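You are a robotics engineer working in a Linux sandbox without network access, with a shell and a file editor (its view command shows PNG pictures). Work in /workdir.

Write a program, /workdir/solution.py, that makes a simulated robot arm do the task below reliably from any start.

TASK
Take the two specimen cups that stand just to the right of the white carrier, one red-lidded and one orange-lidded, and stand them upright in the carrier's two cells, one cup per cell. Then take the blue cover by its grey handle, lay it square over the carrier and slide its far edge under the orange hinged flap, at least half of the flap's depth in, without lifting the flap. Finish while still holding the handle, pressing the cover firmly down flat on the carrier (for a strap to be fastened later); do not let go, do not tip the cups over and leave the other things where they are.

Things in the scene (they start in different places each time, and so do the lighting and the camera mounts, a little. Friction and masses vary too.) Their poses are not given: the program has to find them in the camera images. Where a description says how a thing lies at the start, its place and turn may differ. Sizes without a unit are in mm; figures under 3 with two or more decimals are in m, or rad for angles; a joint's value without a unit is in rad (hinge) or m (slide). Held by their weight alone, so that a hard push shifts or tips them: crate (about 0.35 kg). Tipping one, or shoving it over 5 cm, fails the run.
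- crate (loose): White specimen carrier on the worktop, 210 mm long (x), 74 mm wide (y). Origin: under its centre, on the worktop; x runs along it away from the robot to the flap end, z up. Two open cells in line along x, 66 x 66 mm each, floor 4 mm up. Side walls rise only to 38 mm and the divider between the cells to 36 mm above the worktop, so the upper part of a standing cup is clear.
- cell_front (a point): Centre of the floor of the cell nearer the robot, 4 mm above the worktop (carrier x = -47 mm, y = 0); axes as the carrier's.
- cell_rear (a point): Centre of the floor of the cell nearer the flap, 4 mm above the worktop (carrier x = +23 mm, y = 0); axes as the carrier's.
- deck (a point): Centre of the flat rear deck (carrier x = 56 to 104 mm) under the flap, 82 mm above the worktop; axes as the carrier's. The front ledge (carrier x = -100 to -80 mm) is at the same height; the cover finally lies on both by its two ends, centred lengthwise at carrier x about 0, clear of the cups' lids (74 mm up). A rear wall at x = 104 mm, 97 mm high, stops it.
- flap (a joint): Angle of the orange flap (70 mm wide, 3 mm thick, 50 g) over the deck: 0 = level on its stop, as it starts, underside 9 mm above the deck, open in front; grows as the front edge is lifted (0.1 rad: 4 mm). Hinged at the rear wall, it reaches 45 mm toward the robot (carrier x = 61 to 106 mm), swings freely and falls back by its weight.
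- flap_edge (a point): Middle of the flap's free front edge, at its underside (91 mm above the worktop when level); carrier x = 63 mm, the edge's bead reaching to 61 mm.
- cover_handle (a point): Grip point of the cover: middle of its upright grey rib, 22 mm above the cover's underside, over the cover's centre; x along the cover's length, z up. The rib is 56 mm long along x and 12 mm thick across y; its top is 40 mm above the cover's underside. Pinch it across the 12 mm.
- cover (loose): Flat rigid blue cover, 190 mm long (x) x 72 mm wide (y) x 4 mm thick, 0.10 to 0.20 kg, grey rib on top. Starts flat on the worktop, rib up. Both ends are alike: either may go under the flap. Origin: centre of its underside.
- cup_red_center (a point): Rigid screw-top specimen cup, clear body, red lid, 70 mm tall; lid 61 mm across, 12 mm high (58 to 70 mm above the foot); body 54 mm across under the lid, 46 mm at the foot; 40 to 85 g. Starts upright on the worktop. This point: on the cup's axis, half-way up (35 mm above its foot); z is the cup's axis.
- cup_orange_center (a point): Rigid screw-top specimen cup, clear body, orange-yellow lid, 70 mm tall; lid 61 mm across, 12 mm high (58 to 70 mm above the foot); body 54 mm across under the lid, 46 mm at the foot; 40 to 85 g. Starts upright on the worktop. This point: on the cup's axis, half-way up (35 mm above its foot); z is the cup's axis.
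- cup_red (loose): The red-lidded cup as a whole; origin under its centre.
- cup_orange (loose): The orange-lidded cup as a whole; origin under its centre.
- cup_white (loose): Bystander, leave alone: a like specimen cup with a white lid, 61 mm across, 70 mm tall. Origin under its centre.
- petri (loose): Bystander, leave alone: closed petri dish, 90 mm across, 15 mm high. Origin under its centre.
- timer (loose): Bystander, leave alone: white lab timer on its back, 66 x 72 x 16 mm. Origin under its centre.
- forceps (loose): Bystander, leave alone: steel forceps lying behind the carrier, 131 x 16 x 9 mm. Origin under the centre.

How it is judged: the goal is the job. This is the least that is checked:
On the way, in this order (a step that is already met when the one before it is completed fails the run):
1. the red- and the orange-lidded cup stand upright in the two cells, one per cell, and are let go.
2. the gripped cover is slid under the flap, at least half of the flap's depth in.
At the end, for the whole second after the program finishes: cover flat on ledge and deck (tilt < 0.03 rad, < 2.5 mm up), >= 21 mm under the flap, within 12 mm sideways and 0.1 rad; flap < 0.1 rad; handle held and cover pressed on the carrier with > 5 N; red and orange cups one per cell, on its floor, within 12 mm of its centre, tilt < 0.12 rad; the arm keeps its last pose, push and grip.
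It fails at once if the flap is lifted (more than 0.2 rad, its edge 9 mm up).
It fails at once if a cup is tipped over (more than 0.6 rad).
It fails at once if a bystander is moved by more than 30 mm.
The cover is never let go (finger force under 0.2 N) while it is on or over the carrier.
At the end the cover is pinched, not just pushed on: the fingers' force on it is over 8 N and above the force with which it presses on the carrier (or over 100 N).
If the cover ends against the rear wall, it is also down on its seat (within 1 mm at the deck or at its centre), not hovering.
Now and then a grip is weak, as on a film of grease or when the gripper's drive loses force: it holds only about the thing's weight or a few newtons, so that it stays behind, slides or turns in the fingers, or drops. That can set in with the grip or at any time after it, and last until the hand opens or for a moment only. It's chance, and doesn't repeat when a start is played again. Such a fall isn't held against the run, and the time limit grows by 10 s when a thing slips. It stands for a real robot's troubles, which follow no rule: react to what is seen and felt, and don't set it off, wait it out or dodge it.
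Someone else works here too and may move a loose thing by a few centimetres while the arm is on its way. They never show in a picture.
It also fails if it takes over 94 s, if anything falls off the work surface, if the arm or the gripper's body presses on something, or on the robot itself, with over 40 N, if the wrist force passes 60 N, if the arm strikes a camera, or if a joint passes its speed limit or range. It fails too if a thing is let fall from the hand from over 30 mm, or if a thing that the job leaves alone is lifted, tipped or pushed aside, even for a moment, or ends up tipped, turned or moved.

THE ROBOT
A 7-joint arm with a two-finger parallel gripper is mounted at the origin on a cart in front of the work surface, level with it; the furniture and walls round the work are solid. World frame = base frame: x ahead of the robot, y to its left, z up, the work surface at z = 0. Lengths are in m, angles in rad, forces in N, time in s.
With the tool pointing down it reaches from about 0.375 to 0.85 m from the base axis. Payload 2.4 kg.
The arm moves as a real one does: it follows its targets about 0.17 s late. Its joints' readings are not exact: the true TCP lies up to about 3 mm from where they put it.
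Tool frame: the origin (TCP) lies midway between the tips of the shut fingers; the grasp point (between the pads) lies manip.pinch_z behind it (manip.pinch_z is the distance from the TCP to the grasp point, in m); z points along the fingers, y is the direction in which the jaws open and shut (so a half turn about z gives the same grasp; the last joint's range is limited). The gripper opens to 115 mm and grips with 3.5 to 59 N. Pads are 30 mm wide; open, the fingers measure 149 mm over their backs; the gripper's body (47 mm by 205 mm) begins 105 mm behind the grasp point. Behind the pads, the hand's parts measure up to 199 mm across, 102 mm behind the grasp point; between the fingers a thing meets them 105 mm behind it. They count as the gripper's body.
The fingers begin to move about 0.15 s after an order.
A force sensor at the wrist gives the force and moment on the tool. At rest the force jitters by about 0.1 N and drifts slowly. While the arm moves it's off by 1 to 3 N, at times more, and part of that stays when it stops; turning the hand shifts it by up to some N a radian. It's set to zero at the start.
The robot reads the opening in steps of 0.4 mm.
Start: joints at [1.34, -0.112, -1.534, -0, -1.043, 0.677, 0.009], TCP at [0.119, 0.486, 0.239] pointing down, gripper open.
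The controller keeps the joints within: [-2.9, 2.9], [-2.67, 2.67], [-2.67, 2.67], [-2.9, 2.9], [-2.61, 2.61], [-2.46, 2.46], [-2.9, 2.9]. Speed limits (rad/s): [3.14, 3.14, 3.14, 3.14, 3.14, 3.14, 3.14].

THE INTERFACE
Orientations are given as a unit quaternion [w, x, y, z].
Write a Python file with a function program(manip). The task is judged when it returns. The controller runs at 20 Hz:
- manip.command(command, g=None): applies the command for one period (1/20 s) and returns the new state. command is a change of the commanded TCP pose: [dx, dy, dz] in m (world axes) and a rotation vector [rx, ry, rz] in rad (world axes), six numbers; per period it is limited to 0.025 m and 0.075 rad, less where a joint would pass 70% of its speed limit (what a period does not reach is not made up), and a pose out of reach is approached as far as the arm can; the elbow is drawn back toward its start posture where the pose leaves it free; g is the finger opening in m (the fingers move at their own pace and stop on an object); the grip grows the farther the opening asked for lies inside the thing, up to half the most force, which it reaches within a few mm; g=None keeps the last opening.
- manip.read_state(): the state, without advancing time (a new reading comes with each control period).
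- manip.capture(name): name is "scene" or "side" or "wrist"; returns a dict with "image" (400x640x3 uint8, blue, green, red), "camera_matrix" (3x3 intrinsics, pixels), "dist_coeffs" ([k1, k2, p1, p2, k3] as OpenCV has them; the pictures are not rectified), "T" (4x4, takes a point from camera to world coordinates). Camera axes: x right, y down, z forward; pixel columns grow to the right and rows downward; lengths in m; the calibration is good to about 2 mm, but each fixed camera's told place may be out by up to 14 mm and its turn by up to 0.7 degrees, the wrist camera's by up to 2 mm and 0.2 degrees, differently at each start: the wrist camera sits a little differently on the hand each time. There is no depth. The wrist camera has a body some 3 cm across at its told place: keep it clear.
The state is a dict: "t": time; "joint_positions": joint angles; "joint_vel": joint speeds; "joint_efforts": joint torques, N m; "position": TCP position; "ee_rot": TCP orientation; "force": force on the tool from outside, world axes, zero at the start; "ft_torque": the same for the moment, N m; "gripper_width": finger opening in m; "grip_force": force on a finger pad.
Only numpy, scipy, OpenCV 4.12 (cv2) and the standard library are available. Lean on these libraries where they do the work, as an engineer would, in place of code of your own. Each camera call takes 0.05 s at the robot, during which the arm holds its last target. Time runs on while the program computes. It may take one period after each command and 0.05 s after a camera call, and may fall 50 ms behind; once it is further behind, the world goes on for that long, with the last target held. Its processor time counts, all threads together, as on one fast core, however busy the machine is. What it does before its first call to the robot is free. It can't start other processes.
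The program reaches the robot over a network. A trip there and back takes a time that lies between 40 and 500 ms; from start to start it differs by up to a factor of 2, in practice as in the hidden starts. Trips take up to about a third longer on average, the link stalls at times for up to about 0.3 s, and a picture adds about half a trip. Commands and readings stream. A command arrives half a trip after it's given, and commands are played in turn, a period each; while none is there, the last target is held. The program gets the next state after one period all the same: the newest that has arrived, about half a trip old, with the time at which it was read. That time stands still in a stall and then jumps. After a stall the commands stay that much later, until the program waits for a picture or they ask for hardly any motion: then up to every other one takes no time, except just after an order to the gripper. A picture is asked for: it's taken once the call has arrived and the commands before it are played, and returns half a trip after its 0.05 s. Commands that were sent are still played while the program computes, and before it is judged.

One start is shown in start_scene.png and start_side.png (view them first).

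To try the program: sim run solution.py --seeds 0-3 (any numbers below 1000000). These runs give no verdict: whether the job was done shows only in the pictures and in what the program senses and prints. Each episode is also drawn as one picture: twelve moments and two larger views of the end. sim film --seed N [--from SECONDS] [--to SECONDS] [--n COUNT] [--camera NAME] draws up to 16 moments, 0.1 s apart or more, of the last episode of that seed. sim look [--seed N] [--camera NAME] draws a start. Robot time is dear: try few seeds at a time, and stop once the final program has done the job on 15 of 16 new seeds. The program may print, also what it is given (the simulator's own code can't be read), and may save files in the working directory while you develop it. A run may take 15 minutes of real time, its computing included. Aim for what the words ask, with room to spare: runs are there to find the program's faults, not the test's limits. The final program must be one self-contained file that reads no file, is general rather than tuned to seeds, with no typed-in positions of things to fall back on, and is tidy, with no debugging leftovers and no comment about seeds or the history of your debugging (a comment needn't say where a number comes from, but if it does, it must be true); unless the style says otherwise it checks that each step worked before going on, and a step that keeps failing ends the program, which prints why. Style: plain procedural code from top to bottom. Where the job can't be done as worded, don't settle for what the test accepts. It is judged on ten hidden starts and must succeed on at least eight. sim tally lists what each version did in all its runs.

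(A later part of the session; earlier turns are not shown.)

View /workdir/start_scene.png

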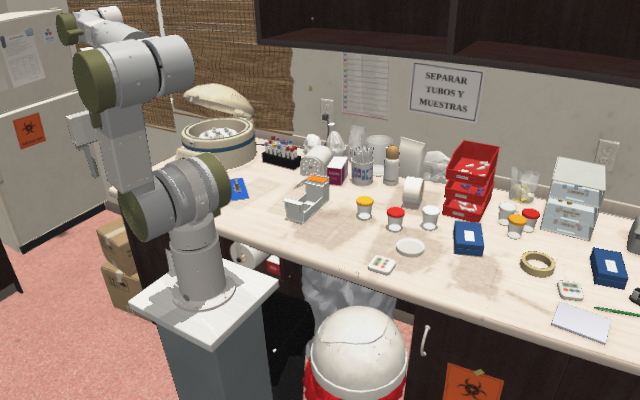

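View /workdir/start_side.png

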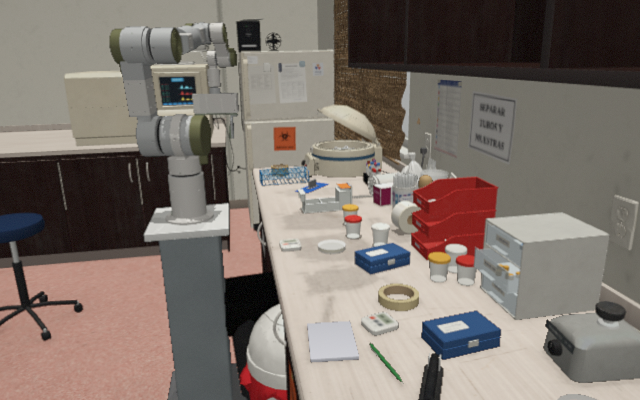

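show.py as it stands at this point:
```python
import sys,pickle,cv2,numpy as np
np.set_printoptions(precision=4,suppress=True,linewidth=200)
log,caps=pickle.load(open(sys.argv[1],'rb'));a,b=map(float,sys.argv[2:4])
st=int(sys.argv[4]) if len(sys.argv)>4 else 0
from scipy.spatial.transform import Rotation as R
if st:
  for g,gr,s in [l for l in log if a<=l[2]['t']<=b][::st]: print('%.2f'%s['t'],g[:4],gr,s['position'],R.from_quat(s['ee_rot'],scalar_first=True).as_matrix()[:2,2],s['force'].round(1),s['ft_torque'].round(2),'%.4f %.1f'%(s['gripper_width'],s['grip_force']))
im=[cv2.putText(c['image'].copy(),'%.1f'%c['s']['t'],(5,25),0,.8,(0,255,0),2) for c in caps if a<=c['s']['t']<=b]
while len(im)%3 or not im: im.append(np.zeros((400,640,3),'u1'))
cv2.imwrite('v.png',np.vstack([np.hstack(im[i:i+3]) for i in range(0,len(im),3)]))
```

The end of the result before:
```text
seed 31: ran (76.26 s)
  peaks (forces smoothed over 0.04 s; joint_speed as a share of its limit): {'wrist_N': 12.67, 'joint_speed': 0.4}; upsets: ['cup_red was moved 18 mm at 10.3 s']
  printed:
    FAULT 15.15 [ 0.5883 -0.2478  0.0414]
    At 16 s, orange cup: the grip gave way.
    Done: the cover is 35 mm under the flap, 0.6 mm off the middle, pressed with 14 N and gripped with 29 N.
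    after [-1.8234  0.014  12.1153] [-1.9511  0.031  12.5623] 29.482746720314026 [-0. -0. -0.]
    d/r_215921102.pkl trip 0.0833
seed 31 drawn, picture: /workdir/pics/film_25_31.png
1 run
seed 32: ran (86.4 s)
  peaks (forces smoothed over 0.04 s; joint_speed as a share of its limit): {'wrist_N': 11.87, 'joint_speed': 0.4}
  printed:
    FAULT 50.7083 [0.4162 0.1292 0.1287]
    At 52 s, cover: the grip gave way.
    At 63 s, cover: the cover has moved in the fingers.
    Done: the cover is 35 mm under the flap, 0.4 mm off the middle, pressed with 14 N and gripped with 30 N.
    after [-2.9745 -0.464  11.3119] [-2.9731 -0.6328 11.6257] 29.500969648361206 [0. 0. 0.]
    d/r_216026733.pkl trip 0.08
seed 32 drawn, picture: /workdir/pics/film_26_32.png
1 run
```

```bash
cd /workdir; python3 show.py d/r_216026733.pkl 50 68 10; python3 show.py d/r_215921102.pkl 0 14 8 | cut -c1-90;  python3 show.py d/r_216026733.pkl 50 72
```

View /workdir/v.png

```text
50.02 [ 0.4204  0.1393  0.1294 -0.0927] None [0.43   0.1659 0.1294] [-0.0007 -0.0003] [-0.6 -0.1 -3.3] [-0.05  0.02 -0.01] 0.0120 29.5
50.52 [ 0.4166  0.1289  0.1295 -0.0923] None [0.4165 0.1294 0.1288] [-0.0008 -0.0001] [-0.3 -0.2 -1.8] [-0.04  0.03  0.01] 0.0120 29.5
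51.16 [ 0.4166  0.1289  0.1234 -0.0922] 0.015045 [0.4146 0.1284 0.1247] [-0.0028 -0.0008] [-0.7 -0.5 -1.2] [-0.05  0.06 -0.  ] 0.0150 0.0
51.81 [ 0.4166  0.1289  0.1234 -0.0922] None [0.4161 0.1288 0.1228] [-0.0008 -0.0002] [-0.2 -0.1 -0.1] [-0.03  0.01  0.  ] 0.0124 0.0
52.31 [ 0.4166  0.1289  0.1234 -0.0922] None [0.4163 0.1289 0.1227] [-0.0006 -0.0001] [-0.3 -0.1 -0.2] [-0.03  0.    0.01] 0.0004 0.0
52.81 [ 0.4166  0.1289  0.1234 -0.0922] None [0.4164 0.1289 0.1226] [-0.0003  0.    ] [-0.3 -0.1 -0.4] [-0.03  0.01 -0.  ] 0.0474 0.0
53.31 [ 0.4166  0.1289  0.1424 -0.0922] None [0.4144 0.1283 0.1227] [-0.0061 -0.0018] [-0.5 -0.3 -0.7] [-0.05  0.02 -0.01] 0.0500 0.0
53.81 [ 0.428   0.1441  0.1984 -0.0725] 0.086 [0.4177 0.1286 0.1637] [ 0.0086 -0.0039] [-0.5 -1.  -1.9] [-0.12  0.05 -0.01] 0.0551 0.0
54.31 [ 0.4692  0.1989  0.3372 -0.0014] 0.086 [0.4571 0.1829 0.3018] [ 0.2689 -0.0066] [0.2 1.2 1.4] [-0.01  0.33  0.02] 0.0861 0.0
54.96 [0.47 0.2  0.34 0.  ] None [0.4691 0.1992 0.3393] [ 0.3411 -0.001 ] [-0.3 -0.2 -0.6] [-0.05  0.42  0.01] 0.0861 0.0
55.46 [ 0.4525  0.178   0.287  -0.0331] 0.05 [0.4669 0.1961 0.3278] [0.3183 0.0026] [0.5 0.2 2.2] [0.03 0.3  0.03] 0.0675 0.0
55.96 [ 0.4157  0.1317  0.175  -0.1028] 0.05 [0.4271 0.1439 0.2036] [ 0.0714 -0.0083] [-3.3 -0.4 -1.7] [-0.05  0.12  0.  ] 0.0500 0.0
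56.58 [ 0.414   0.1296  0.17   -0.1059] None [0.4147 0.1308 0.1708] [0.0023 0.0007] [-0.2 -0.2 -0.2] [-0.03  0.03  0.  ] 0.0500 0.0
57.08 [ 0.4165  0.1301  0.152  -0.1067] None [0.4164 0.1308 0.1552] [0.0003 0.0003] [ 0.   0.  -1.1] [-0.03 -0.01 -0.  ] 0.0500 0.0
57.73 [ 0.4165  0.1301  0.152  -0.1067] None [0.417  0.1311 0.1522] [0.0012 0.0009] [-0.3  0.1 -0.3] [-0.03  0.02  0.01] 0.0500 0.0
58.23 [ 0.4166  0.1301  0.1442 -0.1071] None [0.4164 0.1303 0.1498] [-0.0003  0.0004] [ 0.3 -0.7  0.3] [-0.04  0.03 -0.01] 0.0500 0.0
58.67 [ 0.4166  0.1301  0.1267 -0.1071] None [0.4164 0.1303 0.1345] [-0.0005  0.0004] [-0.2  0.1 -0.8] [-0.03  0.03  0.01] 0.0500 0.0
59.23 [ 0.4166  0.1301  0.1092 -0.1071] None [0.4165 0.1304 0.1176] [-0.0004  0.0004] [-0.4 -0.2  0.1] [-0.03  0.02  0.01] 0.0500 0.0
59.73 [ 0.4166  0.1301  0.0929 -0.1071] None [0.4165 0.1304 0.0998] [-0.0003  0.0004] [-0.3  0.3 -0.6] [-0.03  0.03  0.  ] 0.0500 0.0
60.23 [ 0.4166  0.1301  0.0923 -0.1071] 0.0 [0.4166 0.1304 0.0924] [0.     0.0005] [-0.3 -0.  -0.4] [-0.04  0.01  0.01] 0.0500 0.0
60.73 [ 0.4166  0.1301  0.0923 -0.1071] None [0.4166 0.1304 0.0923] [-0.0001  0.0005] [-0.3 -0.1 -0.5] [-0.04  0.01  0.  ] 0.0161 0.0
61.23 [ 0.4166  0.1301  0.0923 -0.1071] None [0.4166 0.1302 0.0923] [-0.0002  0.0002] [-0.6 -0.3 -0.1] [-0.09  0.04  0.01] 0.0120 15.4
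61.89 [ 0.4166  0.1301  0.1188 -0.1071] None [0.4142 0.1294 0.0947] [-0.0066 -0.002 ] [-0.2 -1.  -2.3] [-0.1   0.14 -0.01] 0.0120 29.5
62.39 [ 0.4299  0.1652  0.129  -0.106 ] None [0.418  0.1307 0.1286] [0.0017 0.0002] [ 0.1 -1.2 -3. ] [-0.14 -0.02  0.  ] 0.0120 29.5
62.89 [ 0.4494  0.217   0.129  -0.1045] None [0.4445 0.2031 0.1285] [-0.0012 -0.0008] [-0.1 -0.6 -2.7] [ 0.07 -0.02  0.01] 0.0120 29.5
63.52 [ 0.4494  0.217   0.129  -0.1045] None [0.4494 0.2165 0.129 ] [-0.     -0.0006] [-0.4 -0.2 -2.2] [-0.03  0.02  0.01] 0.0120 29.5
64.03 [ 0.4494  0.217   0.129  -0.1045] None [0.4494 0.2168 0.1289] [-0.0002 -0.0007] [-0.3 -0.2 -2.2] [-0.04  0.02  0.  ] 0.0120 29.5
64.53 [ 0.4454  0.2771  0.129  -0.1453] None [0.4484 0.2406 0.1291] [ 0.0008 -0.0006] [ 1.3 -1.6 -2.7] [-0.12  0.02  0.  ] 0.0120 29.5
65.03 [ 0.4437  0.3024  0.1129 -0.1625] None [0.4435 0.3016 0.1262] [-0.001  -0.0001] [-0.6  0.3 -1.8] [-0.03  0.04  0.01] 0.0120 29.5
65.53 [ 0.4437  0.3024  0.0508 -0.1625] None [0.4432 0.3021 0.0668] [-0.0021 -0.0009] [ 0.4  1.  -2.2] [-0.03  0.02  0.01] 0.0120 29.5
66.03 [ 0.4437  0.3024  0.048  -0.1625] None [0.444  0.3029 0.0486] [0.0007 0.0009] [-0.3 -0.4 -2.3] [-0.04  0.03  0.  ] 0.0120 29.5
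66.53 [ 0.4437  0.3024  0.0387 -0.1625] None [0.4435 0.3025 0.0423] [-0.0005  0.0001] [-0.1 -0.6 -2.4] [-0.04  0.02  0.  ] 0.0120 29.5
67.03 [ 0.4437  0.3024  0.0277 -0.1625] None [0.4436 0.3026 0.0313] [-0.0003  0.0002] [-0.1  0.2 -2. ] [-0.04  0.02  0.01] 0.0120 29.5
67.53 [ 0.4437  0.3024  0.0167 -0.1625] None [0.4436 0.3026 0.0205] [-0.0003  0.0002] [-0.7  0.4 -2.4] [-0.04  0.03 -0.01] 0.0120 29.5
0.17 [0.1168 0.4802 0.2301 1.3312] 0.086 [0.1168 0.4802 0.2303] [-0.0053 -0.0168] [-0.1 -0
0.57 [0.1873 0.4242 0.2521 1.0653] 0.086 [0.1374 0.4691 0.2424] [0.0024 0.0154] [-0.8  1.2
0.97 [0.3002 0.3346 0.2872 0.6397] 0.086 [0.2367 0.3916 0.2753] [0.0721 0.0892] [1.1 0.8 0
1.38 [0.4132 0.2451 0.3223 0.2142] 0.086 [0.3493 0.2997 0.309 ] [0.2    0.0954] [-0.8 -0.7
1.78 [0.47 0.2  0.34 0.  ] None [0.4493 0.2175 0.3401] [0.3178 0.0187] [ 1.2 -1.8  1.4] [-
2.35 [0.47 0.2  0.34 0.  ] None [0.4712 0.2057 0.348 ] [0.3417 0.0001] [-0.3 -0.6 -0.3] [-
2.77 [0.47   0.1571 0.34   0.    ] 0.086 [0.4737 0.1947 0.3415] [ 0.3468 -0.0015] [ 0.5  0
3.17 [0.47 0.   0.34 0.  ] 0.086 [0.4738 0.0833 0.3425] [ 0.3477 -0.0017] [-0.4  0.4 -1.4]
3.58 [ 0.47 -0.06  0.34  0.  ] None [ 0.4714 -0.0488  0.342 ] [ 0.3488 -0.0081] [ 0.2 -3.7
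4.14 [ 0.47 -0.06  0.34  0.  ] None [ 0.4709 -0.0598  0.3403] [ 0.3444 -0.0002] [-0.1 -0.6
4.57 [ 0.47   -0.1029  0.34    0.    ] 0.086 [ 0.4701 -0.0654  0.3403] [0.343  0.0016] [ 0
4.96 [ 0.47   -0.2571  0.34    0.    ] 0.086 [ 0.4712 -0.172   0.3403] [ 0.3418 -0.0005] [
5.36 [ 0.47 -0.3   0.34  0.  ] None [ 0.4695 -0.2927  0.3371] [ 0.3388 -0.0007] [-0.4 -2.6
5.96 [ 0.47 -0.3   0.34  0.  ] None [ 0.4702 -0.3     0.3402] [0.3427 0.0003] [-0.5 -0.5 -
6.36 [ 0.4602 -0.3     0.3351  0.    ] 0.086 [ 0.4661 -0.3024  0.3391] [ 0.29   -0.0002] [
6.76 [ 0.45 -0.3   0.33  0.  ] None [ 0.4559 -0.3025  0.3281] [-0.0266  0.004 ] [ 0.1  0.2
7.33 [ 0.45 -0.3   0.33  0.  ] None [ 0.4501 -0.3013  0.33  ] [-0.0984 -0.0005] [ 0.1 -0.5
7.73 [ 0.45   -0.2571  0.33    0.    ] 0.086 [ 0.4502 -0.2952  0.3294] [-0.1035  0.0003] [
8.13 [ 0.45   -0.1086  0.33    0.    ] 0.086 [ 0.4501 -0.1821  0.3314] [-0.104  -0.0028] [
8.53 [ 0.45 -0.08  0.33  0.  ] None [ 0.4496 -0.0844  0.3318] [-0.1013 -0.0023] [-0.9  0.6
8.89 [ 0.45 -0.08  0.33  0.  ] 0.086 [ 0.4495 -0.0805  0.3296] [-0.1026 -0.0003] [-0.2 -0.
9.52 [ 0.4837 -0.1226  0.2783  0.1129] 0.086 [ 0.4508 -0.0795  0.3287] [-0.0981 -0.    ] [
9.92 [ 0.5376 -0.1907  0.1955  0.2936] 0.086 [ 0.4884 -0.1219  0.2741] [-0.0677 -0.0043] [
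10.31 [ 0.581  -0.2455  0.1289  0.4389] 0.086 [ 0.5381 -0.1896  0.1901] [-0.0364 -0.0072] 
10.72 [ 0.5835 -0.2487  0.125   0.4474] None [ 0.5756 -0.2401  0.1239] [-0.0142  0.0043] [
11.30 [ 0.5838 -0.2488  0.1218  0.4474] None [ 0.5836 -0.2476  0.1252] [0.0004 0.0008] [-0
11.70 [ 0.5876 -0.2492  0.0847  0.4474] None [ 0.5874 -0.2492  0.1044] [ 0.0034 -0.0004] [
12.01 [ 0.5878 -0.2492  0.082   0.4474] None [ 0.5874 -0.2492  0.0831] [-0.0002  0.001 ] [
12.74 [ 0.5881 -0.249   0.082   0.4474] None [ 0.5883 -0.2481  0.0817] [0.0004 0.0008] [-0
13.13 [ 0.5882 -0.249   0.0724  0.4474] None [ 0.5888 -0.2476  0.0793] [0.0003 0.0008] [-0
13.46 [ 0.5882 -0.249   0.0584  0.4474] None [ 0.5879 -0.2472  0.0678] [-0.0017  0.0016] [
13.95 [ 0.5882 -0.249   0.0444  0.4474] None [ 0.5883 -0.2474  0.0543] [-0.0007  0.0012] [
```

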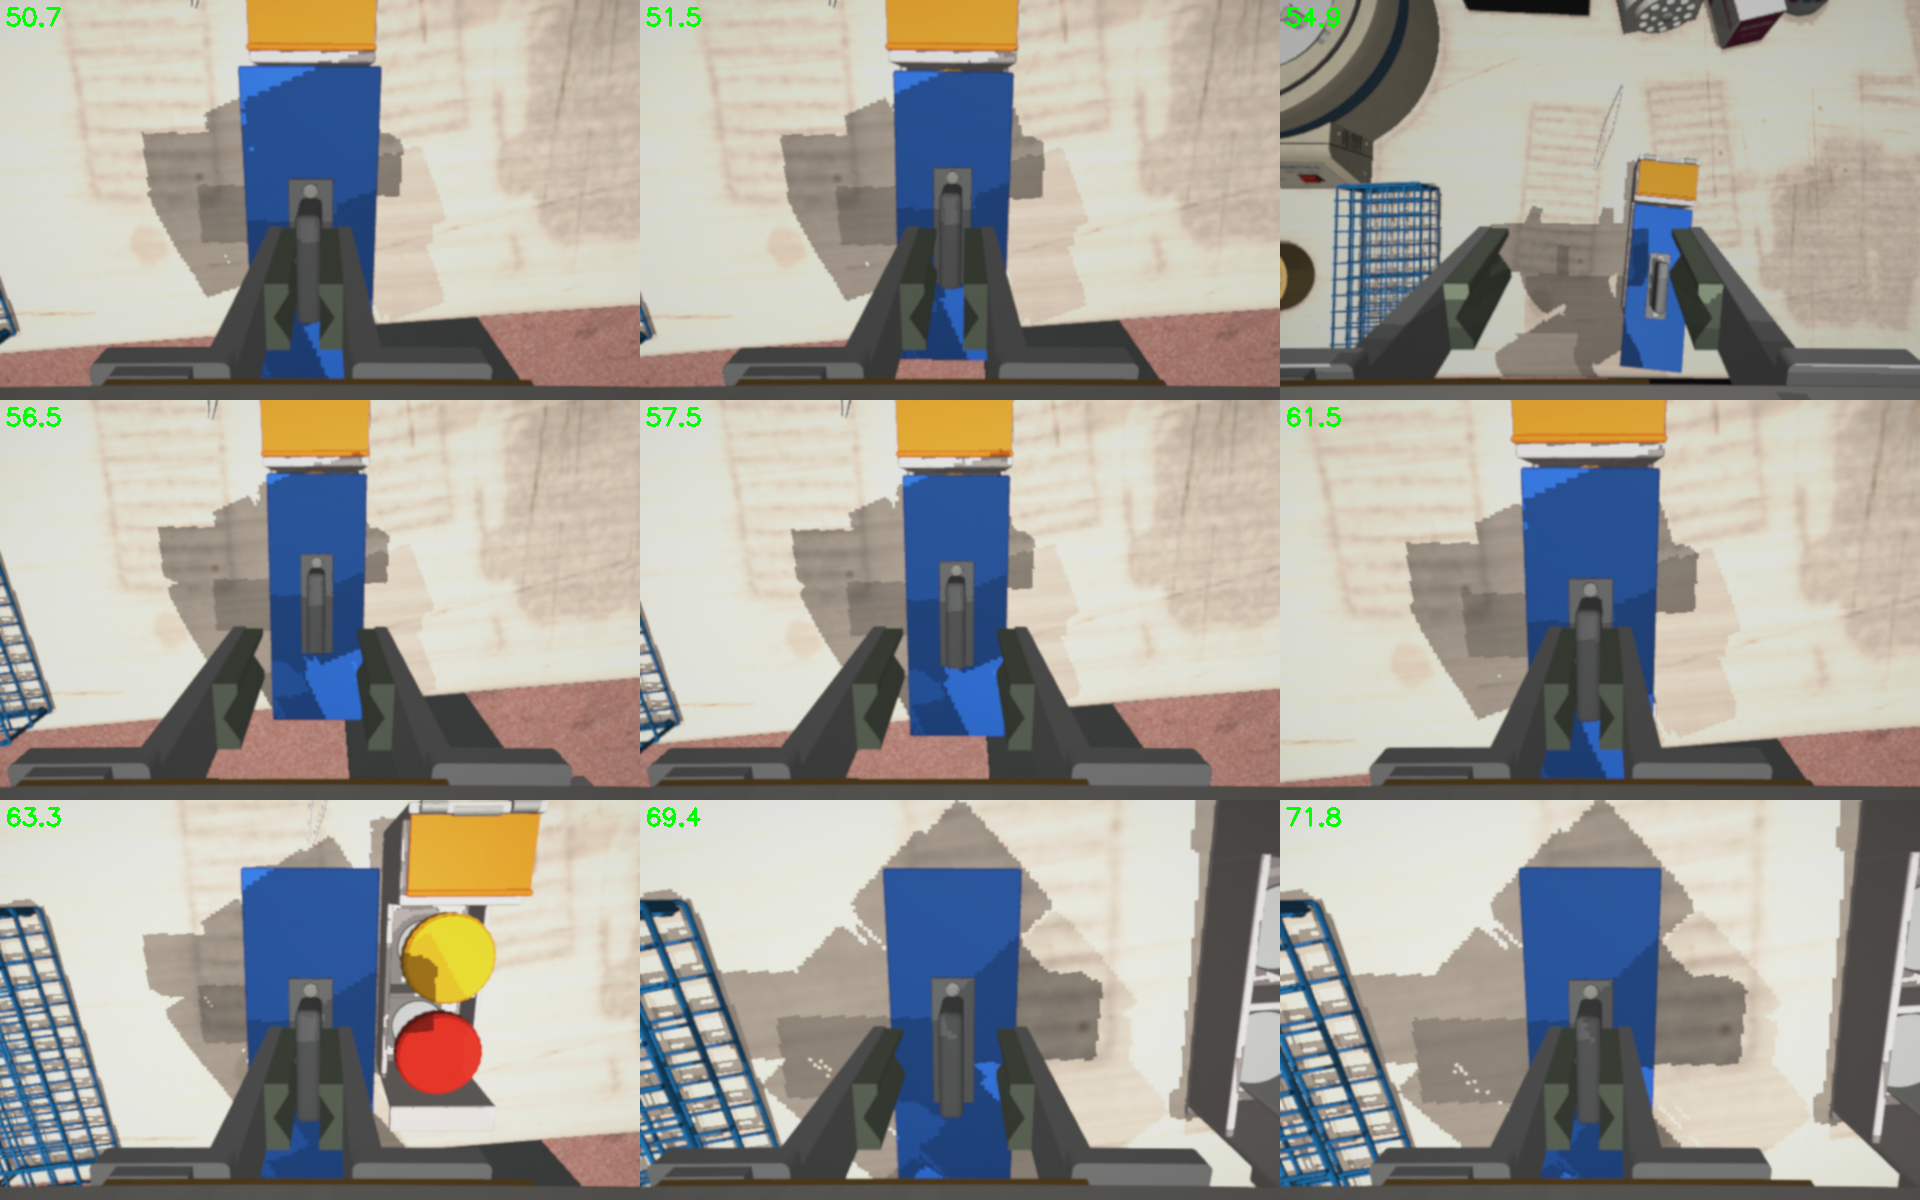

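```bash
cd /workdir; sim run solution.py --seeds 1000-1007
```

```text
seed 1000: ran (60.23 s, 0.05 s of it while the program computed)
  peaks (forces smoothed over 0.04 s; joint_speed as a share of its limit): {'wrist_N': 12.22, 'joint_speed': 0.4}; upsets: ['cup_red was moved 30 mm at 6.6 s']
  printed:
    Done: the cover is 35 mm under the flap, 0.0 mm off the middle, pressed with 14 N and gripped with 30 N.
seed 1001: ran (61.98 s)
  peaks (forces smoothed over 0.04 s; joint_speed as a share of its limit): {'wrist_N': 11.73, 'joint_speed': 0.47}; upsets: ['cup_red was moved 31 mm at 7.2 s']
  printed:
    Done: the cover is 35 mm under the flap, 0.3 mm off the middle, pressed with 13 N and gripped with 30 N.
seed 1002: ran (59.84 s)
  peaks (forces smoothed over 0.04 s; joint_speed as a share of its limit): {'wrist_N': 11.79, 'joint_speed': 0.4}
  printed:
    Done: the cover is 35 mm under the flap, 0.1 mm off the middle, pressed with 13 N and gripped with 30 N.
seed 1003: ran (60.25 s)
  peaks (forces smoothed over 0.04 s; joint_speed as a share of its limit): {'wrist_N': 11.84, 'joint_speed': 0.4}; upsets: ['cup_red was moved 34 mm at 6.4 s']
  printed:
    Done: the cover is 35 mm under the flap, 0.1 mm off the middle, pressed with 14 N and gripped with 29 N.
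seed 1004: ran (61.09 s)
  peaks (forces smoothed over 0.04 s; joint_speed as a share of its limit): {'wrist_N': 11.62, 'joint_speed': 0.4}; upsets: ['cup_red was moved 32 mm at 6.7 s']
  printed:
    Done: the cover is 34 mm under the flap, 0.0 mm off the middle, pressed with 13 N and gripped with 29 N.
seed 1005: ran (61.39 s)
  peaks (forces smoothed over 0.04 s; joint_speed as a share of its limit): {'wrist_N': 12.52, 'joint_speed': 0.4}
  printed:
    Done: the cover is 35 mm under the flap, 0.1 mm off the middle, pressed with 14 N and gripped with 29 N.
seed 1006: ran (60.79 s, 0.11 s of it while the program computed)
  peaks (forces smoothed over 0.04 s; joint_speed as a share of its limit): {'wrist_N': 10.84, 'joint_speed': 0.4}; upsets: ['cup_red was moved 27 mm at 6.7 s']
  printed:
    Done: the cover is 35 mm under the flap, 0.2 mm off the middle, pressed with 12 N and gripped with 29 N.
seed 1007: ran (64.68 s)
  peaks (forces smoothed over 0.04 s; joint_speed as a share of its limit): {'wrist_N': 11.37, 'joint_speed': 0.53}; upsets: ['cup_red was moved 19 mm at 6.3 s']
  printed:
    At 46 s, cover: the grip is not firm.
    Done: the cover is 34 mm under the flap, 0.2 mm off the middle, pressed with 13 N and gripped with 30 N.
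seed 1000 drawn, picture: /workdir/pics/film_34_1000.png
seed 1001 drawn, picture: /workdir/pics/film_34_1001.png
seed 1002 drawn, picture: /workdir/pics/film_34_1002.png
seed 1003 drawn, picture: /workdir/pics/film_34_1003.png
seed 1004 drawn, picture: /workdir/pics/film_34_1004.png
seed 1005 drawn, picture: /workdir/pics/film_34_1005.png
seed 1006 drawn, picture: /workdir/pics/film_34_1006.png
seed 1007 drawn, picture: /workdir/pics/film_34_1007.png
8 run
```

```bash
cd /workdir; sim run solution.py --seeds 1008-1015; python3 -c "
import cv2,glob,numpy as np
im=[]
for s in range(1000,1016):
    a=cv2.imread(glob.glob('pics/film_*_%d.png'%s)[0])[675:]
    im.append(np.hstack([cv2.resize(a[:,150:450],(200,300)),cv2.resize(a[150:330,820:1060],(400,300),interpolation=cv2.INTER_CUBIC)]))
cv2.imwrite('v.png',np.vstack([np.hstack(im[i:i+4]) for i in range(0,16,4)]))"; sim tally
```

View /workdir/v.png

```text
seed 1008: ran (60.14 s)
  peaks (forces smoothed over 0.04 s; joint_speed as a share of its limit): {'wrist_N': 9.76, 'joint_speed': 0.4}; upsets: ['cup_red was moved 19 mm at 7.1 s']
  printed:
    Done: the cover is 35 mm under the flap, 0.3 mm off the middle, pressed with 12 N and gripped with 29 N.
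seed 1009: ran (60.63 s, 0.05 s of it while the program computed)
  peaks (forces smoothed over 0.04 s; joint_speed as a share of its limit): {'wrist_N': 11.58, 'joint_speed': 0.48}; upsets: ['cup_red was moved 32 mm at 6.7 s']
  printed:
    Done: the cover is 35 mm under the flap, 0.2 mm off the middle, pressed with 13 N and gripped with 30 N.
seed 1010: ran (59.27 s, 0.12 s of it while the program computed)
  peaks (forces smoothed over 0.04 s; joint_speed as a share of its limit): {'wrist_N': 9.51, 'joint_speed': 0.4}
  printed:
    Done: the cover is 35 mm under the flap, 0.2 mm off the middle, pressed with 11 N and gripped with 29 N.
seed 1011: ran (75.48 s, 0.05 s of it while the program computed)
  peaks (forces smoothed over 0.04 s; joint_speed as a share of its limit): {'wrist_N': 10.53, 'joint_speed': 0.41}; upsets: ['cup_red was moved 32 mm at 6.8 s']
  printed:
    At 14 s, red cup: the grip gave way.
    At 39 s, orange cup: the grip gave way.
    Done: the cover is 35 mm under the flap, 0.1 mm off the middle, pressed with 12 N and gripped with 30 N.
seed 1012: ran (62.17 s)
  peaks (forces smoothed over 0.04 s; joint_speed as a share of its limit): {'wrist_N': 10.75, 'joint_speed': 0.4}
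  printed:
    Done: the cover is 34 mm under the flap, 0.1 mm off the middle, pressed with 13 N and gripped with 21 N.
seed 1013: ran (62.97 s, 0.05 s of it while the program computed)
  peaks (forces smoothed over 0.04 s; joint_speed as a share of its limit): {'wrist_N': 11.62, 'joint_speed': 0.4}; upsets: ['cup_red was moved 30 mm at 7.1 s']
  printed:
    Done: the cover is 35 mm under the flap, 0.2 mm off the middle, pressed with 13 N and gripped with 30 N.
seed 1014: ran (58.53 s)
  peaks (forces smoothed over 0.04 s; joint_speed as a share of its limit): {'wrist_N': 12.86, 'joint_speed': 0.53}
  printed:
    Done: the cover is 35 mm under the flap, 0.1 mm off the middle, pressed with 14 N and gripped with 30 N.
seed 1015: ran (61.39 s)
  peaks (forces smoothed over 0.04 s; joint_speed as a share of its limit): {'wrist_N': 12.07, 'joint_speed': 0.4}; upsets: ['cup_red was moved 29 mm at 7.0 s']
  printed:
    Done: the cover is 35 mm under the flap, 0.3 mm off the middle, pressed with 13 N and gripped with 29 N.
seed 1008 drawn, picture: /workdir/pics/film_42_1008.png
seed 1009 drawn, picture: /workdir/pics/film_42_1009.png
seed 1010 drawn, picture: /workdir/pics/film_42_1010.png
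seed 1011 drawn, picture: /workdir/pics/film_42_1011.png
seed 1012 drawn, picture: /workdir/pics/film_42_1012.png
seed 1013 drawn, picture: /workdir/pics/film_42_1013.png
seed 1014 drawn, picture: /workdir/pics/film_42_1014.png
seed 1015 drawn, picture: /workdir/pics/film_42_1015.png
8 run
versions 1-4: 8 runs
version 5, dev.py: 8 runs, on seeds 14-21; peak wrist force 14 N, highest fall 0 mm, largest shift of a thing to be left alone 0 mm
version 6, f1.py: 1 runs, on seeds 22; peak wrist force 3 N, highest fall 24 mm, largest shift of a thing to be left alone 0 mm
version 7, f2.py: 1 runs, on seeds 23; peak wrist force 12 N, highest fall 0 mm, largest shift of a thing to be left alone 0 mm
version 8, f3.py: 1 runs, on seeds 24; peak wrist force 11 N, highest fall 0 mm, largest shift of a thing to be left alone 0 mm
version 9, f4.py: 1 runs, on seeds 25; peak wrist force 24 N, highest fall 2 mm, largest shift of a thing to be left alone 0 mm
version 10, f1.py: 1 runs, on seeds 26; peak wrist force 40 N, highest fall 0 mm, largest shift of a thing to be left alone 0 mm
version 11, f2.py: 1 runs, on seeds 27; peak wrist force 13 N, highest fall 0 mm, largest shift of a thing to be left alone 0 mm
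version 12, f3.py: 1 runs, on seeds 28; peak wrist force 12 N, highest fall 0 mm, largest shift of a thing to be left alone 0 mm
version 13, f4.py: 1 runs, on seeds 29; peak wrist force 33 N, highest fall 33 mm, largest shift of a thing to be left alone 0 mm
version 14, f1.py: 1 runs, on seeds 31; peak wrist force 13 N, highest fall 1 mm, largest shift of a thing to be left alone 0 mm
version 15, f4.py: 1 runs, on seeds 32; peak wrist force 12 N, highest fall 21 mm, largest shift of a thing to be left alone 0 mm
version 16, solution.py as it stands: 16 runs, on seeds 1000-1015; peak wrist force 13 N, highest fall 2 mm, largest shift of a thing to be left alone 0 mm
```

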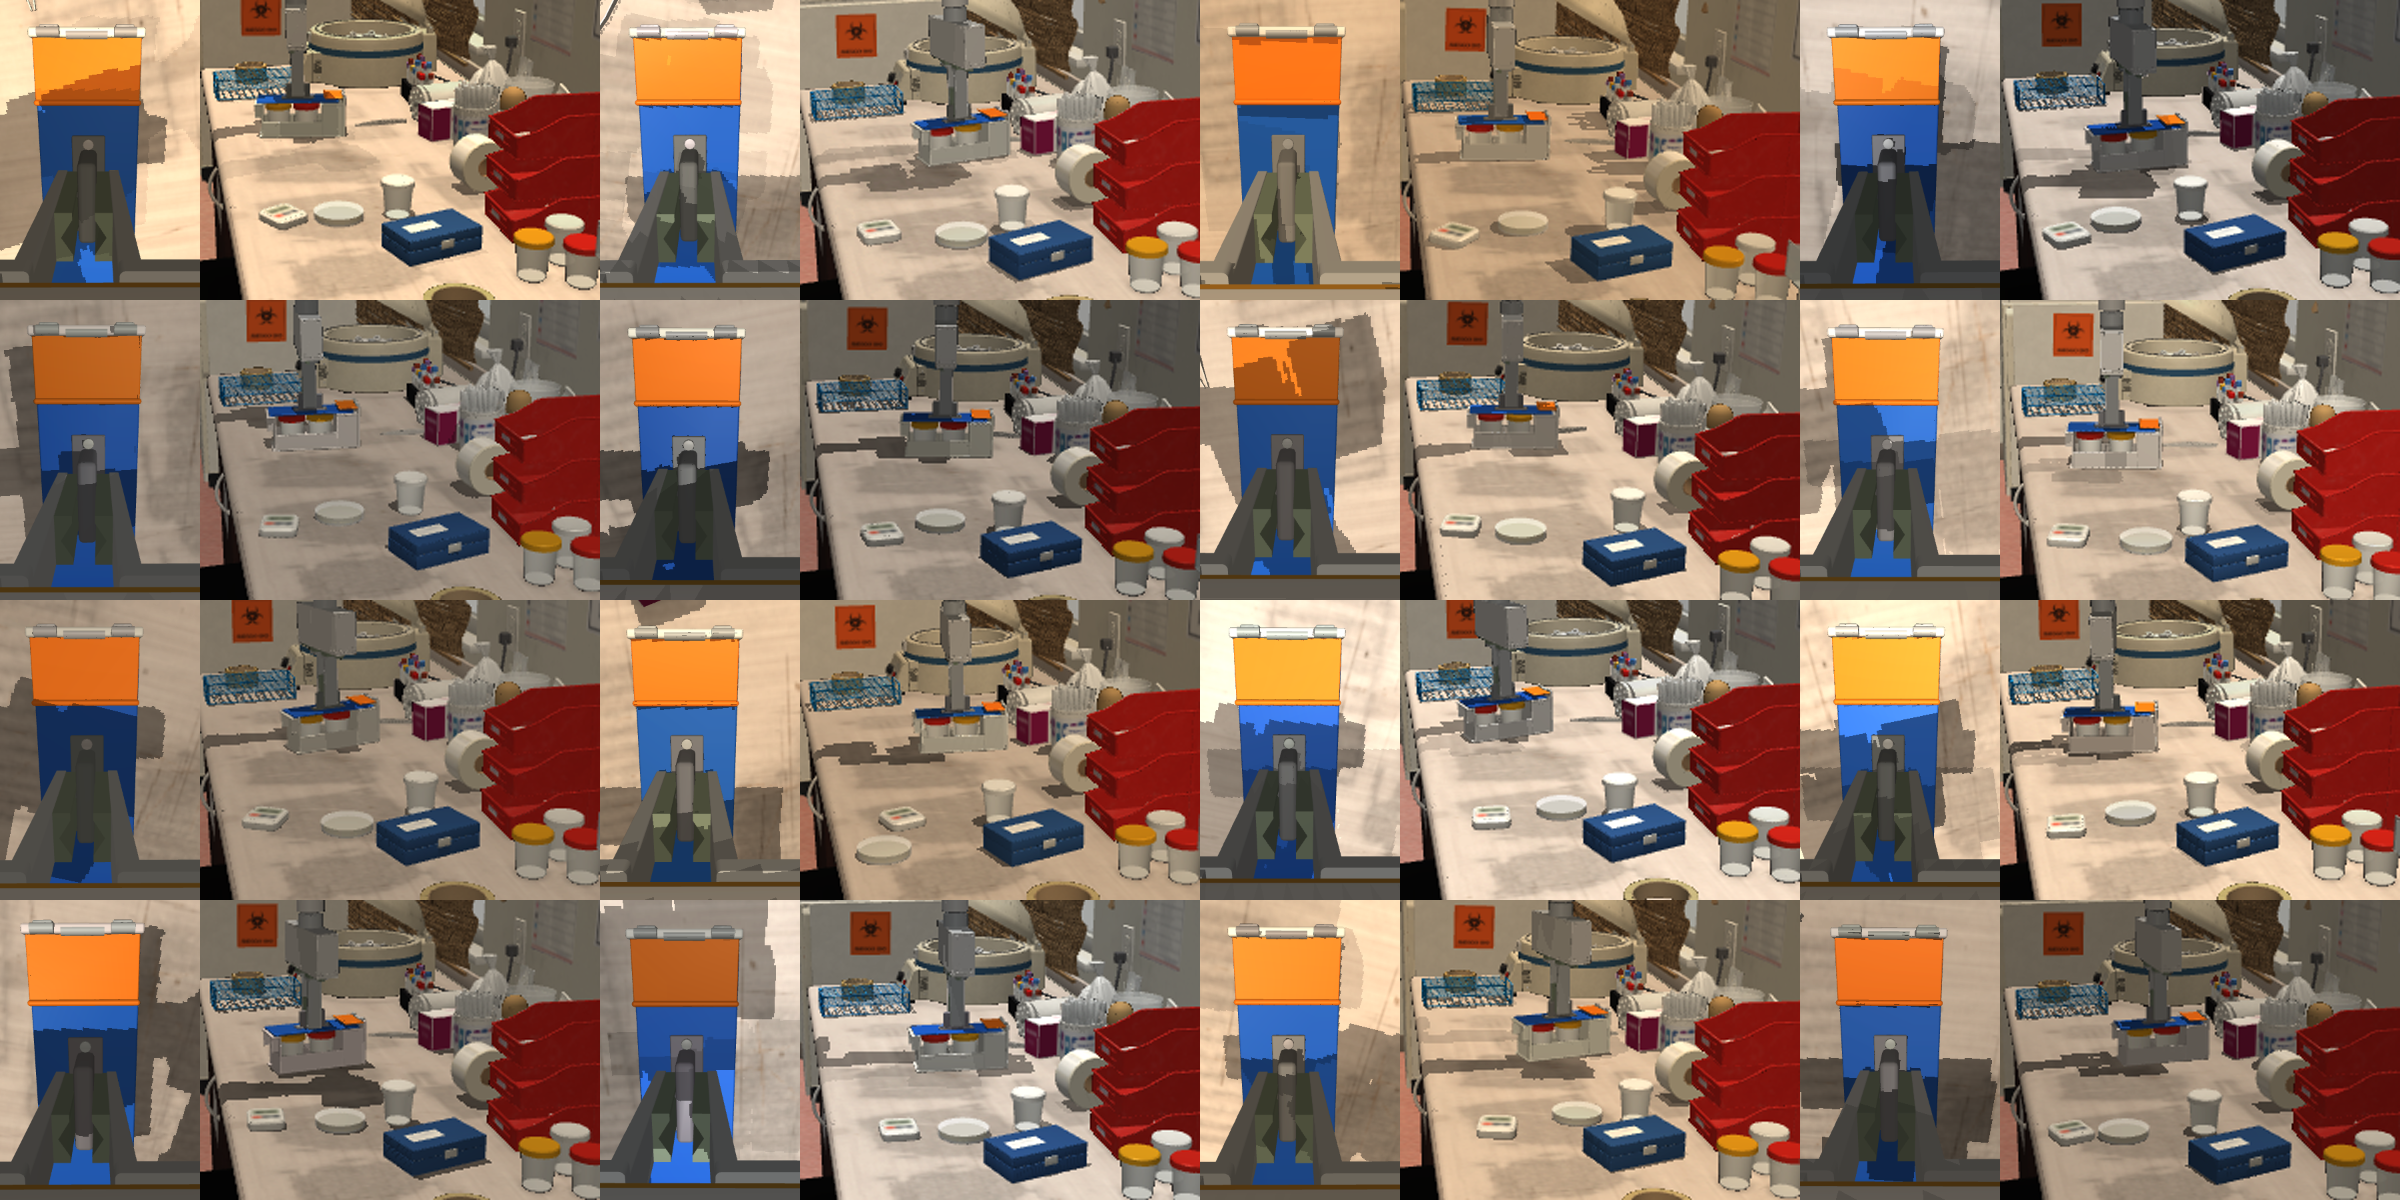

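```bash
cd /workdir; sim film --seed 1011 --from 12.2 --to 16 --n 8 --camera wrist; sim film --seed 1011 --from 37 --to 41 --n 8 --camera wrist; grep -n "print\|open(" solution.py; awk 'length>120' solution.py | wc -l; ls -t pics | head -2; python3 -c "
import cv2,glob,os,numpy as np
f=sorted(glob.glob('pics/*'),key=os.path.getmtime)[-2:]
cv2.imwrite('v.png',np.vstack([cv2.imread(x) for x in f]))"
```

View /workdir/v.png

```text
picture: /workdir/pics/part_0_1011.png
picture: /workdir/pics/part_1_1011.png
379:    print(f"At {arm['state']['t']:.0f} s, {trouble}.")
797:                print(f"Done: the cover is {1000 * (x + COVER_HALF[0] - FLAP_X[0]):.0f} mm under the flap, "
838:        print(f"Stopped: {reason}.")
1
part_1_1011.png
part_0_1011.png
```

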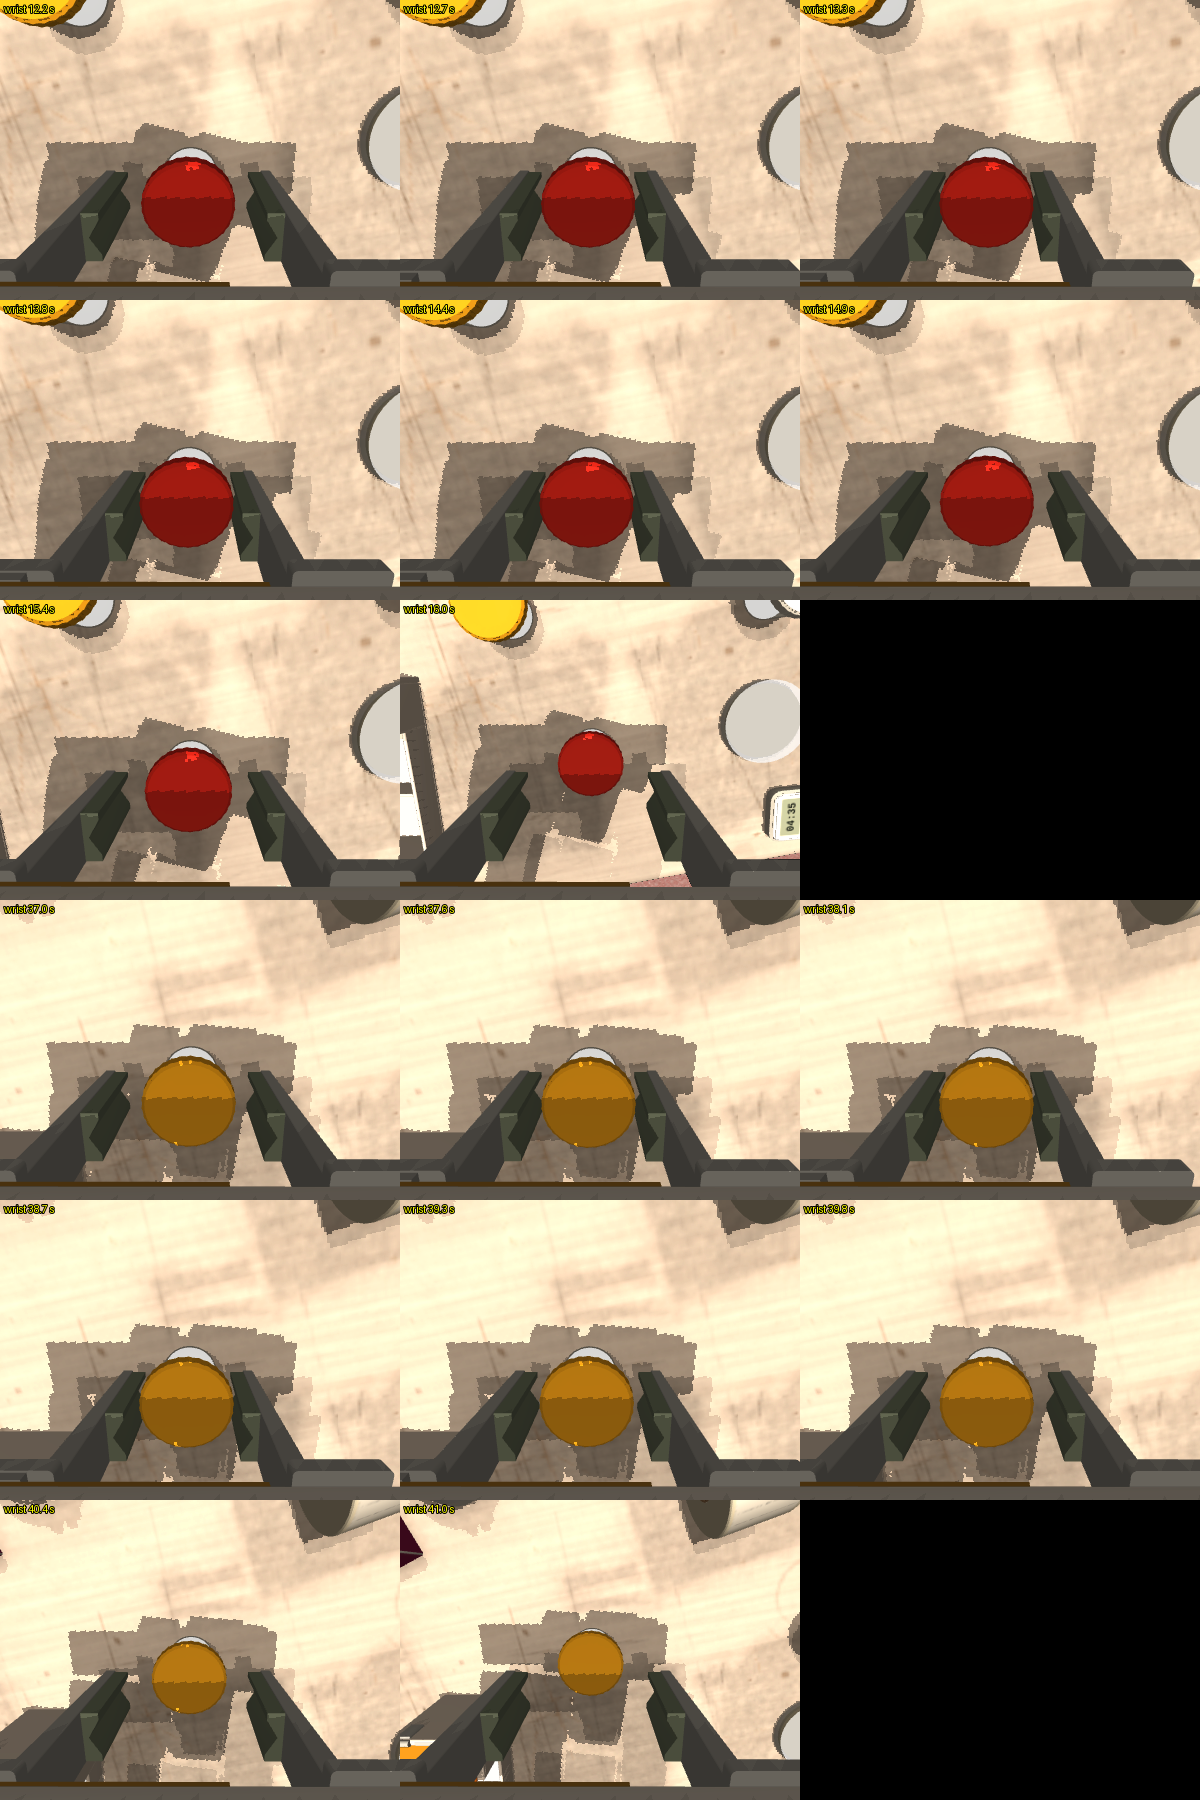

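```bash
cd /workdir; python3 - <<'E'
import pickle,glob,numpy as np
for f in sorted(glob.glob('d/r_*')):
    log,_=pickle.load(open(f,'rb'))
    t=np.array([s['t'] for *_,s in log]);g=np.array([s['grip_force'] for *_,s in log]);w=np.array([s['gripper_width'] for *_,s in log])
    cmd=None;C=[]
    for _,x,_s in log:
        cmd=x if x is not None else cmd;C.append(cmd)
    C=np.array([c if c is not None else .1 for c in C])
    m=(((C==0.04)&(abs(w-.0605)<.002))|((C==0)&(abs(w-.012)<.001)))&(g<27)
    i=np.where(m)[0]
    if len(i): print(f,[(round(t[k],2),round(g[k],1),round(w[k]*1e3,1)) for k in i][:22] .__repr__().replace('np.float64',''))
E
```

```text
d/r_214122998.pkl [((10.4), (0.6), (61.3)), ((23.42), (0.3), (61.3))]
d/r_214499267.pkl [((11.03), (0.2), (62.4)), ((26.81), (0.8), (62.4))]
d/r_214637882.pkl [((11.0), (0.6), (61.3)), ((15.17), (25.6), (61.0)), ((15.22), (18.9), (61.0)), ((15.28), (18.5), (61.0)), ((15.32), (18.4), (61.0)), ((15.37), (18.4), (61.0)), ((15.42), (18.4), (61.0)), ((15.48), (18.4), (61.0)), ((15.52), (18.4), (61.0)), ((15.57), (18.4), (61.0)), ((15.62), (18.4), (61.0)), ((15.68), (18.4), (61.0)), ((15.72), (18.4), (61.0)), ((15.78), (18.4), (61.0)), ((15.82), (18.4), (61.0)), ((15.87), (18.4), (61.0)), ((15.92), (18.4), (61.0)), ((15.97), (18.4), (61.0)), ((16.02), (18.4), (61.0)), ((16.07), (18.4), (61.0)), ((16.07), (18.4), (61.0)), ((16.07), (18.4), (61.0))]
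d/r_214711746.pkl [((28.33), (0.5), (62.4))]
d/r_214713748.pkl [((12.35), (0.0), (62.4)), ((44.18), (2.6), (12.0))]
d/r_214722853.pkl [((14.51), (6.7), (61.3)), ((14.56), (5.0), (61.3))]
d/r_214937442.pkl [((11.25), (0.8), (61.3))]
d/r_215061649.pkl [((43.76), (2.5), (12.0)), ((74.89), (2.1), (12.0))]
d/r_215169748.pkl [((11.67), (0.5), (61.3)), ((43.13), (2.9), (12.0)), ((67.8), (2.4), (12.0))]
d/r_215361537.pkl [((12.74), (0.0), (59.9))]
d/r_215454161.pkl [((12.43), (0.5), (61.3)), ((23.36), (0.6), (62.4)), ((37.29), (0.0), (62.4))]
d/r_215575530.pkl [((26.03), (0.3), (61.3)), ((41.65), (0.1), (12.0)), ((46.09), (22.1), (12.0)), ((46.13), (11.2), (12.0))]
d/r_215668153.pkl [((11.1), (0.0), (62.4))]
d/r_215921102.pkl [((16.13), (0.1), (61.7))]
d/r_216026733.pkl [((11.48), (0.1), (62.4)), ((51.81), (0.0), (12.4)), ((61.18), (17.0), (12.0)), ((61.22), (15.4), (12.0)), ((61.27), (15.2), (12.0)), ((61.32), (15.2), (12.0)), ((61.54), (15.2), (12.0)), ((61.58), (15.2), (12.0)), ((61.64), (15.2), (12.0)), ((61.69), (15.2), (12.0)), ((61.7), (15.2), (12.0)), ((61.7), (15.2), (12.0))]
```

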